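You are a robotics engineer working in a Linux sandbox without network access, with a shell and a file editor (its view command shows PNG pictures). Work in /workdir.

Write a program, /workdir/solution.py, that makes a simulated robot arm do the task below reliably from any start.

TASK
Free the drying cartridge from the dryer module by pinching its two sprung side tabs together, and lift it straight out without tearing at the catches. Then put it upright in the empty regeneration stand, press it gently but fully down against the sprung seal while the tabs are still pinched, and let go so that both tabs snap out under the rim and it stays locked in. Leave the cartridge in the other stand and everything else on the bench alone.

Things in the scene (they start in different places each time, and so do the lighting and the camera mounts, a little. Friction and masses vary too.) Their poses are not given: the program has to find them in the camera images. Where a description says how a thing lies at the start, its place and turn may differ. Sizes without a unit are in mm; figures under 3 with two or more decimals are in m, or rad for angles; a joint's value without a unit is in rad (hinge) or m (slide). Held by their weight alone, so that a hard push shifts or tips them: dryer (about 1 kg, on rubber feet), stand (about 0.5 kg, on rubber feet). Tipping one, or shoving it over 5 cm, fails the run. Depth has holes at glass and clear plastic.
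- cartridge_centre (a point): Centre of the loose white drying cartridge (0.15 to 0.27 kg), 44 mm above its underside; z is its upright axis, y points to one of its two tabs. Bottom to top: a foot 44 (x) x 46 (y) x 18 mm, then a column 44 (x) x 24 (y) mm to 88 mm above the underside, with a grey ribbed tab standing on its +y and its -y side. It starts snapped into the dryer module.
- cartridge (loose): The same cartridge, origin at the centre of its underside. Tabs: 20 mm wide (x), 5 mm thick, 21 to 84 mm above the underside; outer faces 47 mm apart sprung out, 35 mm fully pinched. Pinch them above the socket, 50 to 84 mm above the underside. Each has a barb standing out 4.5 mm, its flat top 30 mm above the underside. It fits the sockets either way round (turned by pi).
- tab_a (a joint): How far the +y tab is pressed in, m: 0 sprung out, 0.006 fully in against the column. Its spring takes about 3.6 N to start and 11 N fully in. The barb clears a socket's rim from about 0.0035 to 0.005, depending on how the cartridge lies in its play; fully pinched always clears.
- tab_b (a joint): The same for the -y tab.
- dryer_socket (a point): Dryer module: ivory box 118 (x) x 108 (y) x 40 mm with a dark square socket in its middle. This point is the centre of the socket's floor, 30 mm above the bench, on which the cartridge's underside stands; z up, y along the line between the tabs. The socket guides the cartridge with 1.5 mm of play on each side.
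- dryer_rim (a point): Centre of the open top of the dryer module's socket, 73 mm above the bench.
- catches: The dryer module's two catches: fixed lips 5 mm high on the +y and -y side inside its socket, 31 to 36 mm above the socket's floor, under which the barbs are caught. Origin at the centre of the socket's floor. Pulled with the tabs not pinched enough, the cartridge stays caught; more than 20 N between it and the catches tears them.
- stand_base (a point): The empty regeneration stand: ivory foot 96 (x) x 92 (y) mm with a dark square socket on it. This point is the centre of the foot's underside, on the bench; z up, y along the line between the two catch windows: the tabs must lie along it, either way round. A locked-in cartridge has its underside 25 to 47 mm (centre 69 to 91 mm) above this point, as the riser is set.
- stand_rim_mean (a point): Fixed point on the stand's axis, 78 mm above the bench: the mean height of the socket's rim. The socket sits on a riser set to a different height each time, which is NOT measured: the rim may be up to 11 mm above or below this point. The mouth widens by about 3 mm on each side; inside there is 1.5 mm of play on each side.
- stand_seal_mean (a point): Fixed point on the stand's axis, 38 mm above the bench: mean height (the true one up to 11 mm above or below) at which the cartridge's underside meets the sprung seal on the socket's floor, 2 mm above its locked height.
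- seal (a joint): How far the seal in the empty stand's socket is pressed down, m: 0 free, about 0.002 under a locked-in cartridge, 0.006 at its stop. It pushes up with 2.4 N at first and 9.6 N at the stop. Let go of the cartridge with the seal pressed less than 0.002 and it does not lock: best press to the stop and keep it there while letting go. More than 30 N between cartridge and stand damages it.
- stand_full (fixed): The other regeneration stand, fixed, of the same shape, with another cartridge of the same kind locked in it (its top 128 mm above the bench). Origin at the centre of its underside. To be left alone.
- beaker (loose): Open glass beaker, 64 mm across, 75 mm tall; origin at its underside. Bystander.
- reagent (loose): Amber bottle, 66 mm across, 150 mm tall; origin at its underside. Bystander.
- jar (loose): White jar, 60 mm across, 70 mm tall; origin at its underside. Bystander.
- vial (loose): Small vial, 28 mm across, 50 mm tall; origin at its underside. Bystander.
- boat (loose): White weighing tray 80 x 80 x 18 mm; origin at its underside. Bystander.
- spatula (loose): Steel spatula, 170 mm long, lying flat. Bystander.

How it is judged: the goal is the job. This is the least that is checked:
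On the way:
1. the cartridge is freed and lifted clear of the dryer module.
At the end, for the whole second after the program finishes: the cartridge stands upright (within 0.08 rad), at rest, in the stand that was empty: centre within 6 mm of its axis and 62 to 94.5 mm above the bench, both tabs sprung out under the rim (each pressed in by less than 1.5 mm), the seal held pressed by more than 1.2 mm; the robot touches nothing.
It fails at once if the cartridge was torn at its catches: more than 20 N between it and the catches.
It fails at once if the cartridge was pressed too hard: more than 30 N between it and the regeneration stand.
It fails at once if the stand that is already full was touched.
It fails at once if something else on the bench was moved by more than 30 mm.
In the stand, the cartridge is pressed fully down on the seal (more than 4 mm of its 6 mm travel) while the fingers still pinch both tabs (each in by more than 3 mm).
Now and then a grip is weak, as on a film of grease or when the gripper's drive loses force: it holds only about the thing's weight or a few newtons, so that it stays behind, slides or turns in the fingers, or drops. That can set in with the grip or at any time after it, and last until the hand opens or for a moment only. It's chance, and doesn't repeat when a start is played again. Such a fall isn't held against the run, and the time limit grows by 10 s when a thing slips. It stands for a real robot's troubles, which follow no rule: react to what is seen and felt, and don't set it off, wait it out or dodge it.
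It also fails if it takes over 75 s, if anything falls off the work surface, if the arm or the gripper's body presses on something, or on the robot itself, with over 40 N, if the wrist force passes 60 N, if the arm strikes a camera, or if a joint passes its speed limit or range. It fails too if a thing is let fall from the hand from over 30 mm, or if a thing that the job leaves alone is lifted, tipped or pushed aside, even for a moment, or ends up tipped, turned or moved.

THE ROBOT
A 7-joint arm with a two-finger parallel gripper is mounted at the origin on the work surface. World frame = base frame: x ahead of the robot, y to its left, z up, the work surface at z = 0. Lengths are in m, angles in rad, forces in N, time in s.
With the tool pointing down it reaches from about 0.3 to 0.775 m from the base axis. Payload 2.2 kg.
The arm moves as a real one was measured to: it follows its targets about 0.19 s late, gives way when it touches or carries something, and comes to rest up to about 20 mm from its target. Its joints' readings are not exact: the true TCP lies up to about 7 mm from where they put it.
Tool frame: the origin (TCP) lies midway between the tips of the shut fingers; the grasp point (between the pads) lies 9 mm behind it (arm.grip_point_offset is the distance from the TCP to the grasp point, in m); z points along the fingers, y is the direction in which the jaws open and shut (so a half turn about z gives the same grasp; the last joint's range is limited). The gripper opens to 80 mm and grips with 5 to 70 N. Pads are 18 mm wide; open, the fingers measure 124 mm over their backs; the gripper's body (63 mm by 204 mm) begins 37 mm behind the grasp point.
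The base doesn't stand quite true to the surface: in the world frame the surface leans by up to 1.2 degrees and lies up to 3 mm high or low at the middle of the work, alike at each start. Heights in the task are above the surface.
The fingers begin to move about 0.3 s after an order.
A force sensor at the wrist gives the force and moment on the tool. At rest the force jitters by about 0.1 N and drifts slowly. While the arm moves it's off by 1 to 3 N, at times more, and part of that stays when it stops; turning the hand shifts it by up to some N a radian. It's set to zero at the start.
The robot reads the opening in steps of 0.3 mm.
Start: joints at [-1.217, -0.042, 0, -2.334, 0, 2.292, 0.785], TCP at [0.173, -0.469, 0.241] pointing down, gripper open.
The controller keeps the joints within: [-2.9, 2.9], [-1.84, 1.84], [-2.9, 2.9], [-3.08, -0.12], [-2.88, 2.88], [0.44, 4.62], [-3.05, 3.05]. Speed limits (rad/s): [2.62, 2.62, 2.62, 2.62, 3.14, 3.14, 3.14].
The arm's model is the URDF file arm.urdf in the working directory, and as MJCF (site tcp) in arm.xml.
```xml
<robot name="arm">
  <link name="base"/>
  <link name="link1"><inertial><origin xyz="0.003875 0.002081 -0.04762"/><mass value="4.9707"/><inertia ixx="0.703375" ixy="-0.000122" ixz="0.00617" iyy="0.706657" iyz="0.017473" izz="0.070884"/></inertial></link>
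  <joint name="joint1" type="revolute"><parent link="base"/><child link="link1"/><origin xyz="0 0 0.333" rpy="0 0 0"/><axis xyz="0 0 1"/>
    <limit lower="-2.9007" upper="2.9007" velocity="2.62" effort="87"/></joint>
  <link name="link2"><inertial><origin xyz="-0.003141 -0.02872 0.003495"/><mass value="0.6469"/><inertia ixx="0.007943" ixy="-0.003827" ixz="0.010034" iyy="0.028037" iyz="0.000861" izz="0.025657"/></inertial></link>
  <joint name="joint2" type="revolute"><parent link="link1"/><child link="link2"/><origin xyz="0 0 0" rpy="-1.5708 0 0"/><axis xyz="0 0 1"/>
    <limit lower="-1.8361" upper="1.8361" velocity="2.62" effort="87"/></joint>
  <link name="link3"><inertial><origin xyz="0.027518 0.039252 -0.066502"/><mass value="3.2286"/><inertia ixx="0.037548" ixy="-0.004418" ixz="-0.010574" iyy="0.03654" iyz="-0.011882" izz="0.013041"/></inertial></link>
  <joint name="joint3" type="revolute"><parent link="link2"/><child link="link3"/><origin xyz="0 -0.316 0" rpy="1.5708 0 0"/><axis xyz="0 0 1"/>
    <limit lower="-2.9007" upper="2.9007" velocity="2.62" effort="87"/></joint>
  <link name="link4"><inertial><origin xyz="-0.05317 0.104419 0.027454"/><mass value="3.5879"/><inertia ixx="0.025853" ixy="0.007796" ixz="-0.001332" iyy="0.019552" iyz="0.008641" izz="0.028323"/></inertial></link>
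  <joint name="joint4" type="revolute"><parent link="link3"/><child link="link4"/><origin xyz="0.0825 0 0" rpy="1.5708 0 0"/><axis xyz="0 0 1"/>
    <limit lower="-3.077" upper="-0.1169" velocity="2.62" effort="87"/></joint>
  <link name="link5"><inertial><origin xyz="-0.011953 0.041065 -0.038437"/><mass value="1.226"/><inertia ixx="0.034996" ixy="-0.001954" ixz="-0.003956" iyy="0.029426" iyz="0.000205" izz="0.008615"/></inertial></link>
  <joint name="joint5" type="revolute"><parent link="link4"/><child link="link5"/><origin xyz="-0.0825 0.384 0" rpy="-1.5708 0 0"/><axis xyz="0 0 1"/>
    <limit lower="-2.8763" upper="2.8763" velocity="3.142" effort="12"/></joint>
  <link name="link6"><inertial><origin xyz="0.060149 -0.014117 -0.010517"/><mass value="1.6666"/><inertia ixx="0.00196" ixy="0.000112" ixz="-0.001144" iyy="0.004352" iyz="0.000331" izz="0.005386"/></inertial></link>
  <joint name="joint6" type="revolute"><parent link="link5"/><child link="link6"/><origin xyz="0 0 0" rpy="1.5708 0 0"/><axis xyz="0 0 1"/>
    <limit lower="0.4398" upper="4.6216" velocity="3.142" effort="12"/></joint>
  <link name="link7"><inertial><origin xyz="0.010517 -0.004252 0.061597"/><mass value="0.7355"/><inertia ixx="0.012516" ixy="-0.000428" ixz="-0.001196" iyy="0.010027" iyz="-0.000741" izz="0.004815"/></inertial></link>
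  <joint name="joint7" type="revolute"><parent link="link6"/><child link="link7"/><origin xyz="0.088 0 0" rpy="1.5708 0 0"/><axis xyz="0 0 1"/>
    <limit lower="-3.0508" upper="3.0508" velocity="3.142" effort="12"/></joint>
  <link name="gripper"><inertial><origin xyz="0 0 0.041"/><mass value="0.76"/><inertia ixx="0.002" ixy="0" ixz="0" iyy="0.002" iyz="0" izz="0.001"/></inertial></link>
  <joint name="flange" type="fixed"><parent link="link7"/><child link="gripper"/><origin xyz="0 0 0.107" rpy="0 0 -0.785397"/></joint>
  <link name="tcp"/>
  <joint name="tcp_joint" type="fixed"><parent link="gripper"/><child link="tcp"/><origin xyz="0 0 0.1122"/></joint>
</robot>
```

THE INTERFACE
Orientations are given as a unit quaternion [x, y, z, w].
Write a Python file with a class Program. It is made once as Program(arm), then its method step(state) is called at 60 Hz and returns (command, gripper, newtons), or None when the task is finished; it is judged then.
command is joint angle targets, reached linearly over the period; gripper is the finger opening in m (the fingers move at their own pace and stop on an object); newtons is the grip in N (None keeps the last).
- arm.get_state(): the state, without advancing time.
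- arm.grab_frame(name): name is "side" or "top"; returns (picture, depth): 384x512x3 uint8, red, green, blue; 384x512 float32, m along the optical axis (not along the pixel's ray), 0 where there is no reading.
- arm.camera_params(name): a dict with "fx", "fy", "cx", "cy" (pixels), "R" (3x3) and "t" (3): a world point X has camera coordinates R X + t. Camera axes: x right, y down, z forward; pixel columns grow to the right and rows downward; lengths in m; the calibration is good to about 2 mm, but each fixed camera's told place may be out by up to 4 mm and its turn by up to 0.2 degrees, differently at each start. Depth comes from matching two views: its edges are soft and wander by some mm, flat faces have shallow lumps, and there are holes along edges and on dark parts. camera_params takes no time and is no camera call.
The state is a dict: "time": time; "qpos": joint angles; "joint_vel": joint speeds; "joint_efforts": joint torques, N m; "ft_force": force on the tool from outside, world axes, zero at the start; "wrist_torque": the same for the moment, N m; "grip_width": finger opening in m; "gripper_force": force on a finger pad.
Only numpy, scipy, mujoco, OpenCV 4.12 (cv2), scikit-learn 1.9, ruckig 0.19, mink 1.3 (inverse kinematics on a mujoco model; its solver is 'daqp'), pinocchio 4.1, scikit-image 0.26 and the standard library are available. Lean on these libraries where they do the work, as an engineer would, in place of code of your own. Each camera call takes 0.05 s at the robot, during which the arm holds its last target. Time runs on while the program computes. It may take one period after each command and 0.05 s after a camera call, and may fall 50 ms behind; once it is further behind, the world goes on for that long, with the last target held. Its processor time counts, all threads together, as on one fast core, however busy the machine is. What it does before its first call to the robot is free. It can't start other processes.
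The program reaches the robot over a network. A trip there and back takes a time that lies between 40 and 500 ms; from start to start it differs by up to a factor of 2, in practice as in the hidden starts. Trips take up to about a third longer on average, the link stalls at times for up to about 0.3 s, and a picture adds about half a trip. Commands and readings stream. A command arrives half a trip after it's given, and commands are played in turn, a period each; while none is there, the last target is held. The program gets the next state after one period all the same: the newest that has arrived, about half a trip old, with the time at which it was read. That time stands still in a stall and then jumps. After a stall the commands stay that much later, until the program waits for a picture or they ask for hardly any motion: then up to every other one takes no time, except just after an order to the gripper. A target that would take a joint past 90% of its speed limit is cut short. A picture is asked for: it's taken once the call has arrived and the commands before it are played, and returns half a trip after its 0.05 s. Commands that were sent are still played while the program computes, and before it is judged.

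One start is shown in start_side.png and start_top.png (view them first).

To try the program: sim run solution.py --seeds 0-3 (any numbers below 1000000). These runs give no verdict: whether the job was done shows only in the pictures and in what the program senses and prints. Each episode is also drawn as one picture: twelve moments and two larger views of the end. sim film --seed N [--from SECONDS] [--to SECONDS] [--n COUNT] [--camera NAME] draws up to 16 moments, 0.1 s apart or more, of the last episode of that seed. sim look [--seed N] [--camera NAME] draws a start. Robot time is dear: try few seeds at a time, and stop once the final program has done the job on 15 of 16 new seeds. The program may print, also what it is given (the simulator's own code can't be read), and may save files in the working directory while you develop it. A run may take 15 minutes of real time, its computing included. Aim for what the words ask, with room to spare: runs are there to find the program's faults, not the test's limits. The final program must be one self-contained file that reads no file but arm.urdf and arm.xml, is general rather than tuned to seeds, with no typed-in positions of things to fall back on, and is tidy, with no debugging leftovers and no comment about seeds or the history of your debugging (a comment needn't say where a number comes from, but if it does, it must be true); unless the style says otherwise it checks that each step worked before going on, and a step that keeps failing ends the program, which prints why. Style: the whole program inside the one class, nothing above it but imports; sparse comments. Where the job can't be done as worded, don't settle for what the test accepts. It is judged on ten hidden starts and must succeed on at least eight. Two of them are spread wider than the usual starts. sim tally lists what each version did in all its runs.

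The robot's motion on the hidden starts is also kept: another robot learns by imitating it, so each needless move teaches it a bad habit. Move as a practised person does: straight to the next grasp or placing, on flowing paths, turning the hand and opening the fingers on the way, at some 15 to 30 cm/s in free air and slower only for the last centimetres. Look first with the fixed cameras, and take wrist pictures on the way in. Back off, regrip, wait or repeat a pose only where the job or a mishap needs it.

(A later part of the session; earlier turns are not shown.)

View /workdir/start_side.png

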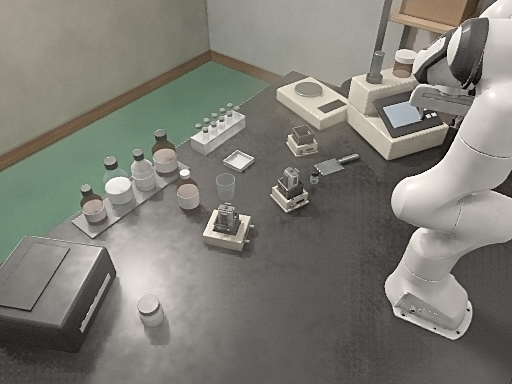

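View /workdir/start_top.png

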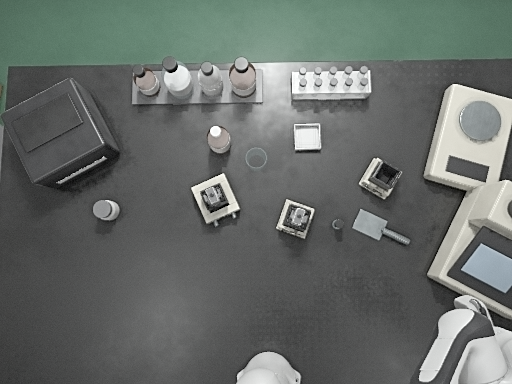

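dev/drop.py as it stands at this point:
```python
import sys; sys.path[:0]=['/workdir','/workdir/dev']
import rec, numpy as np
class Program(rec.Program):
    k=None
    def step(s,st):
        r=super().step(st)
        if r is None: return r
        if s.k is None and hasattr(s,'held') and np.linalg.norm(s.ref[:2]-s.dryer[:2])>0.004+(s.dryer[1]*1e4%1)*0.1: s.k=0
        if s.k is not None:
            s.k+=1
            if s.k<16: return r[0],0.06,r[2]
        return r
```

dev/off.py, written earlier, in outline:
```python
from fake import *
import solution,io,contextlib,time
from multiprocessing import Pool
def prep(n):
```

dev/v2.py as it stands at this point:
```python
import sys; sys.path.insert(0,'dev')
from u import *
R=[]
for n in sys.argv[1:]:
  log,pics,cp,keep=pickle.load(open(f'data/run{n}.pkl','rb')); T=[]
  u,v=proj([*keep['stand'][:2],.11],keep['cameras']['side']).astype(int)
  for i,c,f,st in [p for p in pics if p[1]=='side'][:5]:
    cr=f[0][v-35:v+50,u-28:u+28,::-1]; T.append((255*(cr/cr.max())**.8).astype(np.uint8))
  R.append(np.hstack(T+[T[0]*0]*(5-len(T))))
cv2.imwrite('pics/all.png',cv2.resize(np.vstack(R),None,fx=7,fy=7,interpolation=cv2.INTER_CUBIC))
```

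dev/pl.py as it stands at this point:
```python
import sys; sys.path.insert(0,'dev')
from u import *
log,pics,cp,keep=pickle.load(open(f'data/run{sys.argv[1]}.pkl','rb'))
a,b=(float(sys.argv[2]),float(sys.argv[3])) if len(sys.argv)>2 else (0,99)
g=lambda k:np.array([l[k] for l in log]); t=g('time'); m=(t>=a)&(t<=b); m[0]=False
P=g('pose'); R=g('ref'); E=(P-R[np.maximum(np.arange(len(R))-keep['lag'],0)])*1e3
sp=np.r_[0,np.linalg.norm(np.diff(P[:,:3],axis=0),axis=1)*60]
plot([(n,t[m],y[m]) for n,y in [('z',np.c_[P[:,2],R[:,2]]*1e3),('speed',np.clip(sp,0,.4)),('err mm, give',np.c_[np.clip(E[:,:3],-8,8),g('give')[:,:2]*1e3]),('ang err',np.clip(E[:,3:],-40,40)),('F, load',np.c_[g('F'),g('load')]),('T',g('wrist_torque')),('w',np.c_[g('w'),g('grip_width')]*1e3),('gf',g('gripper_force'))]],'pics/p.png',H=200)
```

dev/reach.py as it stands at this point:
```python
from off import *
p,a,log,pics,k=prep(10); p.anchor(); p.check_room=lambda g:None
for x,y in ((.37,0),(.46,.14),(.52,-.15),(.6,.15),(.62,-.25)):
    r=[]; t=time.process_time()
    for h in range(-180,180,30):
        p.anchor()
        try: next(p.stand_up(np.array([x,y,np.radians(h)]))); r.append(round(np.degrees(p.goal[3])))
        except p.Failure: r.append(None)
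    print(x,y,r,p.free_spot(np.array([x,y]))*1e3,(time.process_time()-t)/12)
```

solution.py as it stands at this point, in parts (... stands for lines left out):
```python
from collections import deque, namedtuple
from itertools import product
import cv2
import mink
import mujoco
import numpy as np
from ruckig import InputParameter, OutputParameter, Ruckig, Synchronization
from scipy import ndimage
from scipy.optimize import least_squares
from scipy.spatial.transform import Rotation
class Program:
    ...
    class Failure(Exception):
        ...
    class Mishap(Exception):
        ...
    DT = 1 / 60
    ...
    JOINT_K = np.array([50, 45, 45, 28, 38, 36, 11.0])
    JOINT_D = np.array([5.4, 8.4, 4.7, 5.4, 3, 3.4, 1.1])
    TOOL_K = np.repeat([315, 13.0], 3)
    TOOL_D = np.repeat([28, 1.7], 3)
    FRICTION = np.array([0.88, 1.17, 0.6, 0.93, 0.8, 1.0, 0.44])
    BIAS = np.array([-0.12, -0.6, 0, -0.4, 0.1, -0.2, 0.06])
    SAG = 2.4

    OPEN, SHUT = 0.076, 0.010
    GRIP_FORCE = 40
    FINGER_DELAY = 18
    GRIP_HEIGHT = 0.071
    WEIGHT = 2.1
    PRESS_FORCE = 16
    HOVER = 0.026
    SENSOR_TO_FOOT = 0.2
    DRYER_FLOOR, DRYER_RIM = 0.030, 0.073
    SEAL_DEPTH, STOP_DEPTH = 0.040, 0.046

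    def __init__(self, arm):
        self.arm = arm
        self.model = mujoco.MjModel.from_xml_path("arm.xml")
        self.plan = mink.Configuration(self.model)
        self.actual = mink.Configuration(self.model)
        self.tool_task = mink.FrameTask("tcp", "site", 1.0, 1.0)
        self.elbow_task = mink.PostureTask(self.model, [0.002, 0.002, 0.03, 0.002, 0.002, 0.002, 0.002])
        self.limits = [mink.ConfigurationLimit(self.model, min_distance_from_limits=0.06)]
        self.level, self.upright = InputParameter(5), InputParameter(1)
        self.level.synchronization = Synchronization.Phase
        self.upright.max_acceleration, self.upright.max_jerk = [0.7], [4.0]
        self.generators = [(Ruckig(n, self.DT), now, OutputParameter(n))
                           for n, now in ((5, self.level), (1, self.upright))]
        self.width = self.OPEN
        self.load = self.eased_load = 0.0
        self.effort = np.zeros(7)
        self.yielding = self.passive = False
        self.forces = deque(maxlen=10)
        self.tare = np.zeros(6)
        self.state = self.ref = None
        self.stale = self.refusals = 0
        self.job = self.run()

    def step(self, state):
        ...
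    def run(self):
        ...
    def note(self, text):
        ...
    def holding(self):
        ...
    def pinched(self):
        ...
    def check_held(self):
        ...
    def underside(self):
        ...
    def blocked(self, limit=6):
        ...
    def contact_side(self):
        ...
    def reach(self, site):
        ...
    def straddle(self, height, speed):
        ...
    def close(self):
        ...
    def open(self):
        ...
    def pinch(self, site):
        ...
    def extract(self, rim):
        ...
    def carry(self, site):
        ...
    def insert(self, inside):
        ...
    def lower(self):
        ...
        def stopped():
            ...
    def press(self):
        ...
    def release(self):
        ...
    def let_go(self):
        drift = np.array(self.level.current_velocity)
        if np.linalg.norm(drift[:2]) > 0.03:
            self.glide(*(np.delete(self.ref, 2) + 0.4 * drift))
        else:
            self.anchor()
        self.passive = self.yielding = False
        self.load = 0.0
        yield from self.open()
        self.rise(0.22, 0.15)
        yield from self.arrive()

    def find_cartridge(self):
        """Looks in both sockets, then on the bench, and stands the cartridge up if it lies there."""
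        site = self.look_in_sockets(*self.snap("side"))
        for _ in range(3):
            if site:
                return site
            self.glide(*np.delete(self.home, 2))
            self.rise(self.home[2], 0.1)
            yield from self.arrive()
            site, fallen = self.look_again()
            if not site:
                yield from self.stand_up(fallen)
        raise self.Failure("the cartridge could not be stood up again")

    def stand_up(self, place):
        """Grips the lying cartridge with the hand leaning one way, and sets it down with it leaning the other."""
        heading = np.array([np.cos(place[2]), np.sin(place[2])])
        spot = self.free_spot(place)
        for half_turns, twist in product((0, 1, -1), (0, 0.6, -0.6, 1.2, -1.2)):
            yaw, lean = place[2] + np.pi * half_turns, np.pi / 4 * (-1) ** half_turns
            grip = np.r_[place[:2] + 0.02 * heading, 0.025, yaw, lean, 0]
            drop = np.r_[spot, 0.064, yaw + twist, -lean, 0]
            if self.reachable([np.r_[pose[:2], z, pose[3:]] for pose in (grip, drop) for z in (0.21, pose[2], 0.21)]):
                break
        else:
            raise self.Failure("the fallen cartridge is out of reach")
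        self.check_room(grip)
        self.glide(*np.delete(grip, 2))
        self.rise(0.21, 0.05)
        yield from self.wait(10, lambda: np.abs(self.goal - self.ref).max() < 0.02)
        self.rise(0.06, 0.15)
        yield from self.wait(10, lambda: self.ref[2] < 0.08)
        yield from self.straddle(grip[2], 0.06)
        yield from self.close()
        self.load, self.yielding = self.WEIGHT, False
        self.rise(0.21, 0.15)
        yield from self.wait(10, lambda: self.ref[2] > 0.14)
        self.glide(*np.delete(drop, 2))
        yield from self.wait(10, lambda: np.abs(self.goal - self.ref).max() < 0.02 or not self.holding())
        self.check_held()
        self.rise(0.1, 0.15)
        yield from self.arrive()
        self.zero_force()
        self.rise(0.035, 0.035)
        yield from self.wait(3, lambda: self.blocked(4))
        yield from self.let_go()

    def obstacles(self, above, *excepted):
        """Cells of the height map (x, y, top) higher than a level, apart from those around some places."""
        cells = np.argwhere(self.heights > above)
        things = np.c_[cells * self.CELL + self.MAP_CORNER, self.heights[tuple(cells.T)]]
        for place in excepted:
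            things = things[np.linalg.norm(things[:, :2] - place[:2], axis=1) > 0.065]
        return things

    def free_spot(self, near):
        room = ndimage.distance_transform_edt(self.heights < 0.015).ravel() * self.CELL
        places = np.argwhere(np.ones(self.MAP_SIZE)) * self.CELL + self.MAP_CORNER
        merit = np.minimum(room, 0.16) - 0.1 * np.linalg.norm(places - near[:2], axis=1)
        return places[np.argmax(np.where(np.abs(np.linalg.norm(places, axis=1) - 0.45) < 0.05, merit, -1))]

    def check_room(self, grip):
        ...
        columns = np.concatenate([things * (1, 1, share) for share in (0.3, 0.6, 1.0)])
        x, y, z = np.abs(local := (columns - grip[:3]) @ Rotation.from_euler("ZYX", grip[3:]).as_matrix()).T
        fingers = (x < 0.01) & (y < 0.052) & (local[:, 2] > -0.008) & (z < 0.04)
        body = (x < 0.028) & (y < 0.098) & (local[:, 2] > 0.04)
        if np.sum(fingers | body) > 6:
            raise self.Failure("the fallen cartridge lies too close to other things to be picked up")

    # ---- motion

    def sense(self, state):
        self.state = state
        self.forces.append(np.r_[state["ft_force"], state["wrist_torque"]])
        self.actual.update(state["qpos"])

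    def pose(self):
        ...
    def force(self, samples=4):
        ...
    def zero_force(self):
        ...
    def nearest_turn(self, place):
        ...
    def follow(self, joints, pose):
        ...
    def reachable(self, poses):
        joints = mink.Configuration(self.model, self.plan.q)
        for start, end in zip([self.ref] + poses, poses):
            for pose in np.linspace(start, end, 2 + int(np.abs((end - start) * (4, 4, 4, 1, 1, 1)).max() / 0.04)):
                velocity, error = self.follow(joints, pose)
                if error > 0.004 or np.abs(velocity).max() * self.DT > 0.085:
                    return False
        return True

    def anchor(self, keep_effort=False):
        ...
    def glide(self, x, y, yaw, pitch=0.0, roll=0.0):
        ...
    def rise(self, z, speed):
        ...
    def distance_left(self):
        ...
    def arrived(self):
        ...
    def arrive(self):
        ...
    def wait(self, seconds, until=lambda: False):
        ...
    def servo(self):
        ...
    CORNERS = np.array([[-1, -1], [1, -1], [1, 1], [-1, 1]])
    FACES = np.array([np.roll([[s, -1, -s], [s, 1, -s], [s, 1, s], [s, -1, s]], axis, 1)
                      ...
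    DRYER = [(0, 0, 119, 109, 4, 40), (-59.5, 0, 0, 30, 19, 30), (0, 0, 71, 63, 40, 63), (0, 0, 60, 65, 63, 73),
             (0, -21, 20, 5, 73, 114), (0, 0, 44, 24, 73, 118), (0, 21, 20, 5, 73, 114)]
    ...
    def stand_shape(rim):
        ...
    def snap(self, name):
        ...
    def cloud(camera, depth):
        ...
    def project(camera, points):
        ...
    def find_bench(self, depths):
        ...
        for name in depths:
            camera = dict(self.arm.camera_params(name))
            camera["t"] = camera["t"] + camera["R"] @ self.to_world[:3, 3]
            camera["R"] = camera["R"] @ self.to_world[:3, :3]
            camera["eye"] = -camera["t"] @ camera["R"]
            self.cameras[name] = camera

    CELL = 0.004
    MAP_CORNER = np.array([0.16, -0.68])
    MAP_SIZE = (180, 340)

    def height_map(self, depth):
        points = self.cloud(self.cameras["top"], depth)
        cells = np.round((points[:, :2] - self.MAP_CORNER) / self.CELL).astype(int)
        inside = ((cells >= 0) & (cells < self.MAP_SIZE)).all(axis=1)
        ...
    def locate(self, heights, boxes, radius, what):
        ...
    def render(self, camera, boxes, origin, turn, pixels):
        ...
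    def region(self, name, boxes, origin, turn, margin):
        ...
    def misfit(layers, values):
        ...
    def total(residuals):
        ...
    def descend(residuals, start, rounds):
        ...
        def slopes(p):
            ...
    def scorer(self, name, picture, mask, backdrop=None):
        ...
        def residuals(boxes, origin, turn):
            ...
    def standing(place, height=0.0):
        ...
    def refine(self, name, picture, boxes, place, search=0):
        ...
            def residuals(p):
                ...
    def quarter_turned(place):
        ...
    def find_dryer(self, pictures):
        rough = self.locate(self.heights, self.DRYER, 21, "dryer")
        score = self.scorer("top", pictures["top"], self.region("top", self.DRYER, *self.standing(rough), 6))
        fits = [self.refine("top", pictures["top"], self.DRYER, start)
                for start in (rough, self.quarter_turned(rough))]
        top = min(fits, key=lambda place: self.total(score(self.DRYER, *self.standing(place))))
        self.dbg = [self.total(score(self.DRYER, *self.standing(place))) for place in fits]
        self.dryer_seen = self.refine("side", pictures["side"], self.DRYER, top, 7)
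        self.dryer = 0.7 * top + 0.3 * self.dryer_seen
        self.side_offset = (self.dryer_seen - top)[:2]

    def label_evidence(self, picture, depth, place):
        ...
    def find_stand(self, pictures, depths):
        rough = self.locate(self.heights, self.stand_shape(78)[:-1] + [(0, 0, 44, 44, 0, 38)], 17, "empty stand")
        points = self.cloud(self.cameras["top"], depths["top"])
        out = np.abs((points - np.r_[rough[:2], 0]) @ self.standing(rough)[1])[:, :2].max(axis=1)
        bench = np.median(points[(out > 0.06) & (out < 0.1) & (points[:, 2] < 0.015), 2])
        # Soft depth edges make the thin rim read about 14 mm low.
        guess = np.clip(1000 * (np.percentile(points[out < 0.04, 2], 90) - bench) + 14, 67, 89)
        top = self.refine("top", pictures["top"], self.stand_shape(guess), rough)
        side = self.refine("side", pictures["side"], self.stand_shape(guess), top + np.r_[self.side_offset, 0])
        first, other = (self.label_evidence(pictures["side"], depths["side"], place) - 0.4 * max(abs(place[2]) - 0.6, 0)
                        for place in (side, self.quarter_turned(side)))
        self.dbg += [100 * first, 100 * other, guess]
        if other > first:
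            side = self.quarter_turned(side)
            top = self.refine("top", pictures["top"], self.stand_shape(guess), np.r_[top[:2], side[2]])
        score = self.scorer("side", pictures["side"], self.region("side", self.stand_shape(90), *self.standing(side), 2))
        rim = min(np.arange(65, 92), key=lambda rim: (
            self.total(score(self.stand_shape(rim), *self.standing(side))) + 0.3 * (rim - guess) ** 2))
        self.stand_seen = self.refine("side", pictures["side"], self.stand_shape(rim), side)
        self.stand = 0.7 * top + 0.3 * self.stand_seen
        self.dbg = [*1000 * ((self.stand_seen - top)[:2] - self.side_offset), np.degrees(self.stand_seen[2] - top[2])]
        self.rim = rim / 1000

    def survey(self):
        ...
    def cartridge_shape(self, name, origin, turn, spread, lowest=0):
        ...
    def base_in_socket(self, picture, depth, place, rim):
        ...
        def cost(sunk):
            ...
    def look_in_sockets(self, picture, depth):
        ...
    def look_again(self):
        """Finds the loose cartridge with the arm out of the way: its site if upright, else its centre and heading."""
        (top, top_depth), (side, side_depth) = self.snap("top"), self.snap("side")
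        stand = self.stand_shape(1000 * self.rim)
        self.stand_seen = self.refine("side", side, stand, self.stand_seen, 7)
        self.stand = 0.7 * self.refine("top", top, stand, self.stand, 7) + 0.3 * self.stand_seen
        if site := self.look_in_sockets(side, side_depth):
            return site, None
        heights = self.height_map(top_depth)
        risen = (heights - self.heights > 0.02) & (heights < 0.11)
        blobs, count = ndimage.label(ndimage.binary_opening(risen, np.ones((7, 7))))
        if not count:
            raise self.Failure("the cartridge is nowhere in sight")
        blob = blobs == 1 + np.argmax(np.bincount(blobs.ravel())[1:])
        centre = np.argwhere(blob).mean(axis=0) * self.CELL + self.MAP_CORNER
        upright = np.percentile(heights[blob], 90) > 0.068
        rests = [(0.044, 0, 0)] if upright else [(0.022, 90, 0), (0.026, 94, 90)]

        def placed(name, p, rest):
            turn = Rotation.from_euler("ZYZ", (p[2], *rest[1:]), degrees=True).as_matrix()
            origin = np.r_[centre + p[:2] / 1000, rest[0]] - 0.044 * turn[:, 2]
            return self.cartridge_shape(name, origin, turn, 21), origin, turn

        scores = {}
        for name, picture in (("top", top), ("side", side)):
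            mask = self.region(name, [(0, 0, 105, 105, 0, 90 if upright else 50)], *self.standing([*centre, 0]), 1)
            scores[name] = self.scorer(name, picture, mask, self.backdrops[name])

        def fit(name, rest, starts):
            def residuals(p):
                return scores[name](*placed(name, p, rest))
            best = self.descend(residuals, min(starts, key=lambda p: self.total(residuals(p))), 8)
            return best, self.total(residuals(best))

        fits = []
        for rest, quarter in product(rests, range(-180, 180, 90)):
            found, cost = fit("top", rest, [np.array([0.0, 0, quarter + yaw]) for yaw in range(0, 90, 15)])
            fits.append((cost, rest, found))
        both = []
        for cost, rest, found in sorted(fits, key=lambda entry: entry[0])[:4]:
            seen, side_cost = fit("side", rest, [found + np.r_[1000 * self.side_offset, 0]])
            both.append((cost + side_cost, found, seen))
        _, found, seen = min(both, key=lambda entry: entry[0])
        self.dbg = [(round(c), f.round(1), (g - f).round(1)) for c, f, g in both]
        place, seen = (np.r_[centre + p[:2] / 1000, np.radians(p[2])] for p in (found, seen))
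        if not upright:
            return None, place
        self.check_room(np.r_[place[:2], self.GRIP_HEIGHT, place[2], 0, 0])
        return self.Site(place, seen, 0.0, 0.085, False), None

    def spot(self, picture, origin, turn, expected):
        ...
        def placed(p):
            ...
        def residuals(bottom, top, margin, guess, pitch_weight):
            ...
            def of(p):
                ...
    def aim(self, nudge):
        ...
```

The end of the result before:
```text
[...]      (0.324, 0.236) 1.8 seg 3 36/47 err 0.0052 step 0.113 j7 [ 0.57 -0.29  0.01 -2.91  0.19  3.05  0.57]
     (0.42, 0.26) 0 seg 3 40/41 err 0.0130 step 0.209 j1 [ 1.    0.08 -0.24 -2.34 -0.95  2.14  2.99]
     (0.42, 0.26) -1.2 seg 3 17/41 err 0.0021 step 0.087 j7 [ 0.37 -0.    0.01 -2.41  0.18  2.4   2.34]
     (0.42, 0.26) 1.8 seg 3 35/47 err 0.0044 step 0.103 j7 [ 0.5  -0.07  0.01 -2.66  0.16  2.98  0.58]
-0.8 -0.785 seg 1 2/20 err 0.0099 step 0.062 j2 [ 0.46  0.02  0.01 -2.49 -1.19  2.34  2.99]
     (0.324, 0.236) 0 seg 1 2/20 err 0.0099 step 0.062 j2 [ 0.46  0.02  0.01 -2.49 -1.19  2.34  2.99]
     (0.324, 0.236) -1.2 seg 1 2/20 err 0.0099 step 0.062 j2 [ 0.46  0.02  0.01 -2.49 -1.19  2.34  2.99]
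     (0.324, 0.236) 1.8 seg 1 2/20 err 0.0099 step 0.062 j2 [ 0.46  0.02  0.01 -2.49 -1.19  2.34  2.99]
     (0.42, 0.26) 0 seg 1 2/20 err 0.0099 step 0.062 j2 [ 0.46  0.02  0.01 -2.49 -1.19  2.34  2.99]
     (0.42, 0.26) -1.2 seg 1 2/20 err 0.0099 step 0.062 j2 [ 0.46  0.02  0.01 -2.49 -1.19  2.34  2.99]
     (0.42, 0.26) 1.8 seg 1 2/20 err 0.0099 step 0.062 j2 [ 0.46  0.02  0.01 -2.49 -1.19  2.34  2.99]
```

```bash
cd /workdir; python - <<'E'
s=open('solution.py').read()
a=s.index("    def stand_up("); b=s.index("    def obstacles(")
s=s[:a]+'''    def stand_up(self, place):
        """Grips the lying cartridge with the hand leaning one way, and sets it down with it leaning the other."""
        def route(pose):
            return [np.r_[pose[:2], self.HIGH, pose[3], 0, 0], np.r_[pose[:2], self.HIGH, pose[3:]], pose]

        self.elbow_task.set_cost(self.FREE_ELBOW)
        spot = self.free_spot(place)
        for half_turns in (0, 1, -1, 2):
            lean = np.pi / 4 * (-1) ** half_turns
            grip = np.r_[place[:2] + 0.02 * np.array([np.cos(place[2]), np.sin(place[2])]), 0.025,
                         place[2] + np.pi * half_turns, lean, 0]
            drop = np.r_[spot, 0.064, np.arctan2(spot[1], spot[0]) + (2.6 if lean > 0 else 0.4), -lean, 0]
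            if self.reachable(route(grip) + route(grip)[1::-1] + route(drop)):
                break
        else:
            raise self.Failure("the fallen cartridge is out of reach")
        self.check_room(grip)
        yield from self.pass_through(*route(grip)[:2], grip + (0, 0, 0.035, 0, 0, 0))
        yield from self.straddle(grip[2], 0.06)
        yield from self.close()
        self.load, self.yielding = self.WEIGHT, False
        yield from self.pass_through(*route(grip)[1::-1], *route(drop)[:2], drop + (0, 0, 0.03, 0, 0, 0))
        self.check_held()
        yield from self.arrive()
        self.zero_force()
        self.rise(drop[2] - 0.03, 0.035)
        yield from self.wait(2.5, lambda: self.blocked(4))
        yield from self.let_go()
        yield from self.pass_through(route(drop)[0])
        self.elbow_task.set_cost(self.STILL_ELBOW)

    def pass_through(self, *poses):
        for pose in poses:
            self.glide(*np.delete(pose, 2))
            self.rise(pose[2], 0.15)
            yield from self.wait(10, lambda: (np.abs(self.goal - self.ref) < (0.02, 0.02, 0.02, 0.1, 0.1, 0.1)).all())

'''+s[b:]
s=s.replace("mink.PostureTask(self.model, [0.002, 0.002, 0.03, 0.002, 0.002, 0.002, 0.002])","mink.PostureTask(self.model, self.STILL_ELBOW)")
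s=s.replace("    SAG = 2.4\n","    SAG = 2.4\n    FREE_ELBOW = np.full(7, 0.002)\n    STILL_ELBOW = FREE_ELBOW * (1, 1, 15, 1, 1, 1, 1)\n")
s=s.replace("    HOVER = 0.026\n","    HOVER, HIGH = 0.026, 0.22\n").replace("self.rise(0.22, 0.15)","self.rise(self.HIGH, 0.15)")
s=s.replace("self.DT > 0.085","self.DT > 0.1")
s=s.replace("""            self.glide(*np.delete(self.home, 2))
            self.rise(self.home[2], 0.1)
""","""            yield from self.pass_through(self.home)
""")
s=s.replace("        self.stand = 0.7 * top + 0.3 * self.stand_seen\n","        self.stand = top + self.SIDE_SHARE * (self.stand_seen - top)\n")
s=s.replace("        self.dryer = 0.7 * top + 0.3 * self.dryer_seen\n","        self.dryer = top + self.SIDE_SHARE * (self.dryer_seen - top)\n")
s=s.replace("""        self.stand = 0.7 * self.refine("top", top, stand, self.stand, 7) + 0.3 * self.stand_seen
""","""        self.stand = self.refine("top", top, stand, self.stand, 7)
""")
s=s.replace("    CELL = 0.004\n","    SIDE_SHARE = np.array([0.3, 0.3, 0.1])\n    CELL = 0.004\n")
open('solution.py','w').write(s)
E
sed -i 's/r.append(round(np.degrees(p.goal\[3\])))/r.append(round(np.degrees(p.goal[3])))/' dev/reach.py; python dev/reach.py; sim run dev/rec.py --seeds 24-25 | grep -v -e drawn -e printed;  sim run dev/rec.py --seeds 31 | grep -v -e drawn -e printed; sim run dev/drop.py --seeds 11 | grep -v -e printed
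```

```text
0.37 0 [None, -150, -120, -90, -60, -30, 0, 30, 60, 90, 120, None] [324. 236.] 0.13286006825
0.46 0.14 [None, -150, -120, -90, -60, -30, 0, 30, 60, 90, 120, 150] [324. 236.] 0.13292605091666662
0.52 -0.15 [None, 30, -120, -90, -60, -30, 0, 30, 60, 90, 120, None] [324. 236.] 0.13926084358333327
0.6 0.15 [None, 30, 60, -90, -60, 150, None, None, 60, 90, 120, 150] [324. 236.] 0.15015431099999996
0.62 -0.25 [0, 30, -120, -90, None, None, None, None, 60, 90, 120, None] [324. 236.] 0.14980757233333333
seed 24: ran (15.57 s, 0.51 s of it while the program computed)
  peaks (forces smoothed over 0.04 s; joint_speed as a share of its limit): {'wrist_N': 14.97, 'joint_speed': 0.27}
    aim [ 6.4 -0.6] 0.4 dev [7.3 3. ] nearer -0.8
    pressed -47.5 rim 75.0 [-1.4  0.8 14.6] -14.3 dryer [0.56 0.19 0.02] stand [ 0.57 -0.4  -0.1 ] lag 10
    14.2 s: the cartridge is locked in the stand
    log 26
seed 25: ran (14.33 s, 0.52 s of it while the program computed)
  peaks (forces smoothed over 0.04 s; joint_speed as a share of its limit): {'wrist_N': 14.01, 'joint_speed': 0.31}
    aim [6.5 1.4] -1.8 dev [4.3 2.4] nearer -0.1
    pressed -46.3 rim 85.0 [ 0.1  0.3 14. ] -17.1 dryer [ 0.56  0.08 -0.16] stand [ 0.59 -0.35  0.55] lag 9
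    13.0 s: the cartridge is locked in the stand
    log 25
2 run
seed 31: ran (13.94 s, 0.41 s of it while the program computed)
  peaks (forces smoothed over 0.04 s; joint_speed as a share of its limit): {'wrist_N': 13.9, 'joint_speed': 0.37}
    aim [-3.7 -4.3] -0.1 dev [ 1.4 -1.5] nearer -2.1
    pressed -48.3 rim 74.0 [-1.3  0.2 14.2] -14.8 dryer [ 0.65  0.04 -0.03] stand [ 0.45 -0.05  0.59] lag 9
    12.4 s: the cartridge is locked in the stand
    log 27
1 run
seed 11: ran (14.93 s, 0.86 s of it while the program computed)
  peaks (forces smoothed over 0.04 s; joint_speed as a share of its limit): {'wrist_N': 6.82, 'joint_speed': 0.34}
    8.2 s: the cartridge is not in the fingers
    Stopped: the fallen cartridge lies too close to other things to be picked up
    log 28
seed 11 drawn, picture: /workdir/pics/film_42_11.png
1 run
```

```bash
cd /workdir; python - <<'E'
s=open('solution.py').read()
a=s.index("    def stand_up("); b=s.index("        yield from self.pass_through(*route(grip)[:2]")
s=s[:a]+'''    def route(self, pose):
        """Level hand high above a pose, then leaning, then down."""
        return [np.r_[pose[:2], self.HIGH, pose[3], 0, 0], np.r_[pose[:2], self.HIGH, pose[3:]], pose]

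    def plan_stand_up(self, place):
        """A grip on the lying cartridge with the hand leaning one way, and a set-down with it leaning the other."""
        things = self.obstacles(0.015)
        ring = [0.38 * np.array([np.cos(bearing), np.sin(bearing)]) for bearing in np.arange(-0.6, 1.1, 0.1)]
        spots = sorted((spot for spot in ring if np.linalg.norm(things[:, :2] - spot, axis=1).min() > 0.1),
                       key=lambda spot: np.linalg.norm(spot - place[:2]))
        for lean, half_turns in product((0.5, 0.78), (0, 1, -1, 2)):
            side = (-1) ** half_turns
            grip = np.r_[place[:2] + 0.02 * self.standing(place)[1][:2, 0], 0.025,
                         place[2] + np.pi * half_turns, side * lean, 0]
            drops = (np.r_[spot, 0.064, np.arctan2(spot[1], spot[0]) + 1.5 + 1.1 * side, side * (lean - np.pi / 2), 0]
                     for spot in spots)
            drop = next(filter(self.has_room, drops), None)
            if drop is not None and self.has_room(grip) and self.reachable(
                    self.route(grip) + self.route(grip)[1::-1] + self.route(drop)):
                return grip, drop
        raise self.Failure("the fallen cartridge is out of reach or too close to other things")

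    def stand_up(self, place):
        self.elbow_task.set_cost(self.FREE_ELBOW)
        grip, drop = self.plan_stand_up(place)
'''+s[b:]
s=s.replace("(*route(","(*self.route(").replace(" *route("," *self.route(").replace("(route(drop)","(self.route(drop)")
a=s.index("    def free_spot("); b=s.index("    # ---- motion")
s=s[:a]+'''    def has_room(self, pose):
        """Whether the open fingers, the gripper's body and the wrist are clear of the things on the bench."""
        things = self.obstacles(0.015)
        columns = np.concatenate([things * (1, 1, share) for share in (0.3, 0.6, 1.0)])
        x, y, z = ((columns - pose[:3]) @ Rotation.from_euler("ZYX", pose[3:]).as_matrix()).T
        fingers = (np.abs(x) < 0.01) & (np.abs(y) < 0.052) & (z > -0.008) & (z < 0.04)
        body = (np.abs(x) < 0.028) & (np.abs(y) < 0.1) & (z > 0.038) & (z < 0.11)
        wrist = (np.hypot(x, y) < 0.07) & (z > 0.1) & (z < 0.3)
        return np.sum(fingers | body | wrist) < 6

'''+s[b:]
s=s.replace('''        self.check_room(np.r_[place[:2], self.GRIP_HEIGHT, place[2], 0, 0])
''','''        if not self.has_room(np.r_[place[:2], self.GRIP_HEIGHT, place[2], 0, 0]):
            raise self.Failure("the fallen cartridge stands too close to other things")
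''')
open('solution.py','w').write(s)
r=open('dev/reach.py').read().replace("p.check_room=lambda g:None","hr=p.has_room; p.has_room=lambda g:g[2]<.03 or hr(g)").replace("p.free_spot(np.array([x,y]))*1e3,","")
open('dev/reach.py','w').write(r)
E
python dev/reach.py; sim run dev/drop.py --seeds 11 | grep -v -e printed
```

```text
0.37 0 [None, -150, -120, -90, -60, -30, 0, 30, 60, 90, -60, None] 0.2079280072499999
0.46 0.14 [None, -150, -120, -90, -60, -30, 0, 30, 60, 90, 120, 150] 0.15085866691666672
0.52 -0.15 [None, 30, -120, -90, -60, -30, 0, 30, 60, 90, 120, None] 0.16045328383333338
0.6 0.15 [0, 30, 60, -90, 120, -30, 0, 30, 60, 90, 120, 150] 0.16373025341666678
0.62 -0.25 [0, 30, -120, -90, -60, None, None, 30, 60, 90, 120, 150] 0.1590243065833333
seed 11: ran (14.98 s, 0.95 s of it while the program computed)
  peaks (forces smoothed over 0.04 s; joint_speed as a share of its limit): {'wrist_N': 6.61, 'joint_speed': 0.34}
    8.4 s: the cartridge is not in the fingers
    Stopped: the fallen cartridge is out of reach or too close to other things
    log 29
seed 11 drawn, picture: /workdir/pics/film_43_11.png
1 run
```

```bash
cd /workdir; cat > dev/dbg.py <<'E'
from off import *
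p,a,log,pics,k=prep(int(sys.argv[1])); a.d['top']=[pics[-2][2]]; a.d['side']=[pics[-1][2]]; site,f=p.look_again(); print(f*[1e3,1e3,57.3],p.dbg,p.dryer*1e3); p.anchor()
hr=p.has_room; rc=p.reachable
def h(g): r=hr(g); print('room',g*[1e3,1e3,1e3,57,57,57],r); return r
def c(g): r=rc(g); print('reach',r); return r
p.has_room=h; p.reachable=c
cv2.imwrite('pics/all.png',cv2.resize(pics[-2][2][0][90:290,120:400,::-1],None,fx=3,fy=3,interpolation=cv2.INTER_CUBIC))
try: next(p.stand_up(f))
except p.Failure as e: print(e)
E
python dev/dbg.py 29 | head -40
```

View /workdir/pics/all.png

```text
[550.3 120.9  51.1] [(1054, array([-1.9,  3. , 51.1]), array([ 9.2, -2.4, -0.2])), (1140, array([   3.8,    8.2, -117.2]), array([8.7, 4.5, 3.3])), (1134, array([   3.9,    5.9, -121.3]), array([10.9,  6.1,  2.8])), (1182, array([-3.8,  0.3, 53. ]), array([ 6.3, -1.2, -5.7]))] [ 566.5  252.1 -563.4]
room [363.  112.3  64.  165.3 -61.    0. ] True
room [562.9 136.5  25.   50.8  28.5   0. ] False
room [363.  112.3  64.   39.9  61.    0. ] False
room [350.  148.   64.   45.6  61.    0. ] True
room [562.9 136.5  25.  229.9 -28.5   0. ] False
room [363.  112.3  64.   39.9  61.    0. ] False
room [350.  148.   64.   45.6  61.    0. ] True
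room [ 562.9  136.5   25.  -128.3  -28.5    0. ] False
room [363.  112.3  64.  165.3 -61.    0. ] True
room [562.9 136.5  25.  408.9  28.5   0. ] False
room [363.  112.3  64.  165.3 -45.1   0. ] True
room [562.9 136.5  25.   50.8  44.5   0. ] False
room [363.  112.3  64.   39.9  45.1   0. ] True
room [562.9 136.5  25.  229.9 -44.5   0. ] False
room [363.  112.3  64.   39.9  45.1   0. ] True
room [ 562.9  136.5   25.  -128.3  -44.5    0. ] False
room [363.  112.3  64.  165.3 -45.1   0. ] True
room [562.9 136.5  25.  408.9  44.5   0. ] False
the fallen cartridge is out of reach or too close to other things
```

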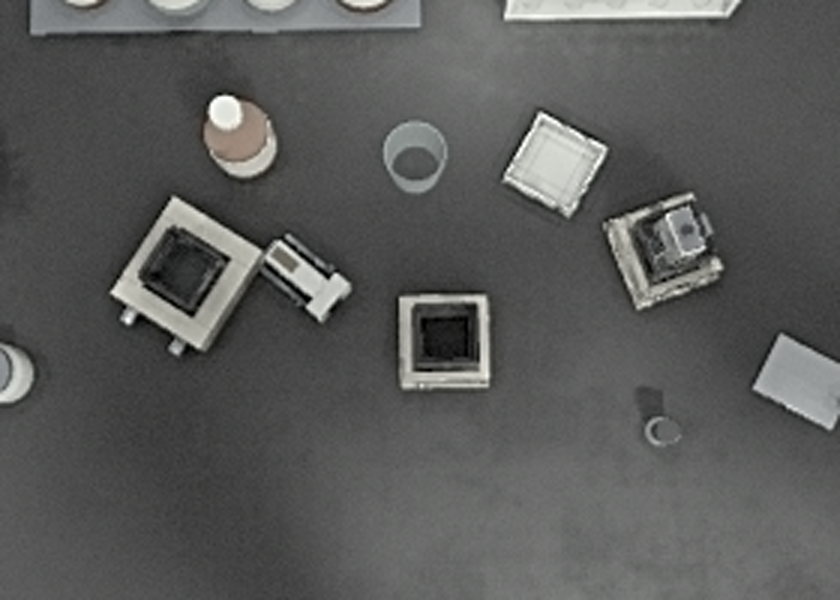

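```bash
cd /workdir; python - <<'E'
s=open('solution.py').read()
s=s.replace('''        """A grip on the lying cartridge with the hand leaning one way, and a set-down with it leaning the other."""''','''        """A grip on the lying cartridge with the hand leaning one way, and a set-down with it leaning the other.

        Where the hand can't lean, the cartridge is only moved into the open, still lying.
        """''')
s=s.replace("product((0.5, 0.78), (0, 1, -1, 2))","product((0.5, 0.78, 0), (0, 1, -1, 2))")
s=s.replace('''            drops = (np.r_[spot, 0.064, np.arctan2(spot[1], spot[0]) + 1.5 + 1.1 * side, side * (lean - np.pi / 2), 0]
                     for spot in spots)
''','''            height, twist, pitch = (0.064, 1.5 + 1.1 * side, side * (lean - np.pi / 2)) if lean else (0.025, 1.5, 0)
            drops = (np.r_[spot, height, np.arctan2(spot[1], spot[0]) + twist, pitch, 0] for spot in spots)
''')
s=s.replace("self.rise(drop[2] - 0.03, 0.035)","self.rise(drop[2] - 0.02, 0.035)")
open('solution.py','w').write(s)
E
sim run dev/drop.py --seeds 11 | grep -v -e printed;  sim run dev/drop.py --seeds 40-42 | grep -v -e printed
```

```text
seed 11: ran (19.43 s, 0.41 s of it while the program computed)
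  peaks (forces smoothed over 0.04 s; joint_speed as a share of its limit): {'wrist_N': 22.61, 'joint_speed': 0.34}
    8.1 s: the cartridge is not in the fingers
    11.0 s: the fingers met something on the way down
    13.0 s: the fingers met something on the way down
    15.1 s: the fingers met something on the way down
    17.2 s: the fingers met something on the way down
    Stopped: five tries failed; the last time, the fingers met something on the way down
    log 30
seed 11 drawn, picture: /workdir/pics/film_44_11.png
1 run
seed 40: stopped at 75.00 s: out of time (75.0 s, 2.11 s of it while the program computed)
  peaks (forces smoothed over 0.04 s; joint_speed as a share of its limit): {'wrist_N': 6.84, 'joint_speed': 0.92}
    7.6 s: the cartridge is not in the fingers
    43.2 s: the tabs are not pinched in
    44.7 s: the tabs are not pinched in
    46.1 s: the tabs are not pinched in
    46.8 s: the tabs would not pinch in
    57.2 s: the tabs are not pinched in
    58.7 s: the tabs are not pinched in
    60.1 s: the tabs are not pinched in
    60.8 s: the tabs would not pinch in
    71.0 s: the tabs are not pinched in
    72.5 s: the tabs are not pinched in
    73.9 s: the tabs are not pinched in
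    74.6 s: the tabs would not pinch in
seed 41: ran (14.97 s, 0.91 s of it while the program computed)
  peaks (forces smoothed over 0.04 s; joint_speed as a share of its limit): {'wrist_N': 4.01, 'joint_speed': 0.36}
    8.2 s: the cartridge is not in the fingers
    Stopped: the fallen cartridge is out of reach or too close to other things
    log 31
seed 42: ran (27.07 s, 0.86 s of it while the program computed)
  peaks (forces smoothed over 0.04 s; joint_speed as a share of its limit): {'wrist_N': 18.26, 'joint_speed': 0.31}
    7.5 s: the cartridge is not in the fingers
    aim [-0.4  5.3] -1.8 dev [4.5 2.1] nearer -1.1
    pressed -49.8 rim 72.0 [ 2.5 -0.5 14.6] -22 dryer [0.6  0.17 0.24] stand [ 0.65 -0.19  0.53] lag 9
    25.7 s: the cartridge is locked in the stand
    log 32
seed 40 drawn, picture: /workdir/pics/film_47_40.png
seed 41 drawn, picture: /workdir/pics/film_47_41.png
seed 42 drawn, picture: /workdir/pics/film_47_42.png
3 run
```

```bash
cd /workdir; python dev/dbg.py 31 | head -30; cp pics/all.png pics/a1.png; sim film --seed 40 --from 12 --to 44 --n 16; python dev/v2.py 30; python dev/pl.py 32 6 27
```

View /workdir/pics/film_47_40.png

View /workdir/pics/film_44_11.png

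View /workdir/pics/a1.png

```text
[618.7  95.7  35.1] [(469, array([-3.6,  3.9, 35.1]), array([ 2.1, -5. ,  0.3])), (563, array([-5.5,  2.2, 35. ]), array([ 0.7, -1.4, -3. ])), (863, array([   1.1,    4.8, -144.1]), array([ 3.2, -1.7, -1.3])), (988, array([  -1.1,    5.2, -145.1]), array([ 0.9, -1.6,  1.5]))] [620.1 261.1 392.6]
room [333.5 182.2  64.  176.7 -61.    0. ] True
room [635.1 107.2  25.   34.9  28.5   0. ] False
room [333.5 182.2  64.   51.3  61.    0. ] True
room [635.1 107.2  25.  213.9 -28.5   0. ] False
room [333.5 182.2  64.   51.3  61.    0. ] True
room [ 635.1  107.2   25.  -144.2  -28.5    0. ] False
room [333.5 182.2  64.  176.7 -61.    0. ] True
room [635.1 107.2  25.  393.   28.5   0. ] False
room [333.5 182.2  64.  176.7 -45.1   0. ] True
room [635.1 107.2  25.   34.9  44.5   0. ] False
room [333.5 182.2  64.   51.3  45.1   0. ] True
room [635.1 107.2  25.  213.9 -44.5   0. ] False
room [333.5 182.2  64.   51.3  45.1   0. ] True
room [ 635.1  107.2   25.  -144.2  -44.5    0. ] False
room [333.5 182.2  64.  176.7 -45.1   0. ] True
room [635.1 107.2  25.  393.   44.5   0. ] False
room [333.5 182.2  25.  114.    0.    0. ] True
room [635.1 107.2  25.   34.9   0.    0. ] True
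reach False
room [333.5 182.2  25.  114.    0.    0. ] True
room [635.1 107.2  25.  213.9   0.    0. ] True
reach False
room [333.5 182.2  25.  114.    0.    0. ] True
room [ 635.1  107.2   25.  -144.2   -0.     0. ] True
reach False
room [333.5 182.2  25.  114.    0.    0. ] True
room [635.1 107.2  25.  393.    0.    0. ] True
reach False
the fallen cartridge is out of reach or too close to other things
picture: /workdir/pics/part_0_40.png
```

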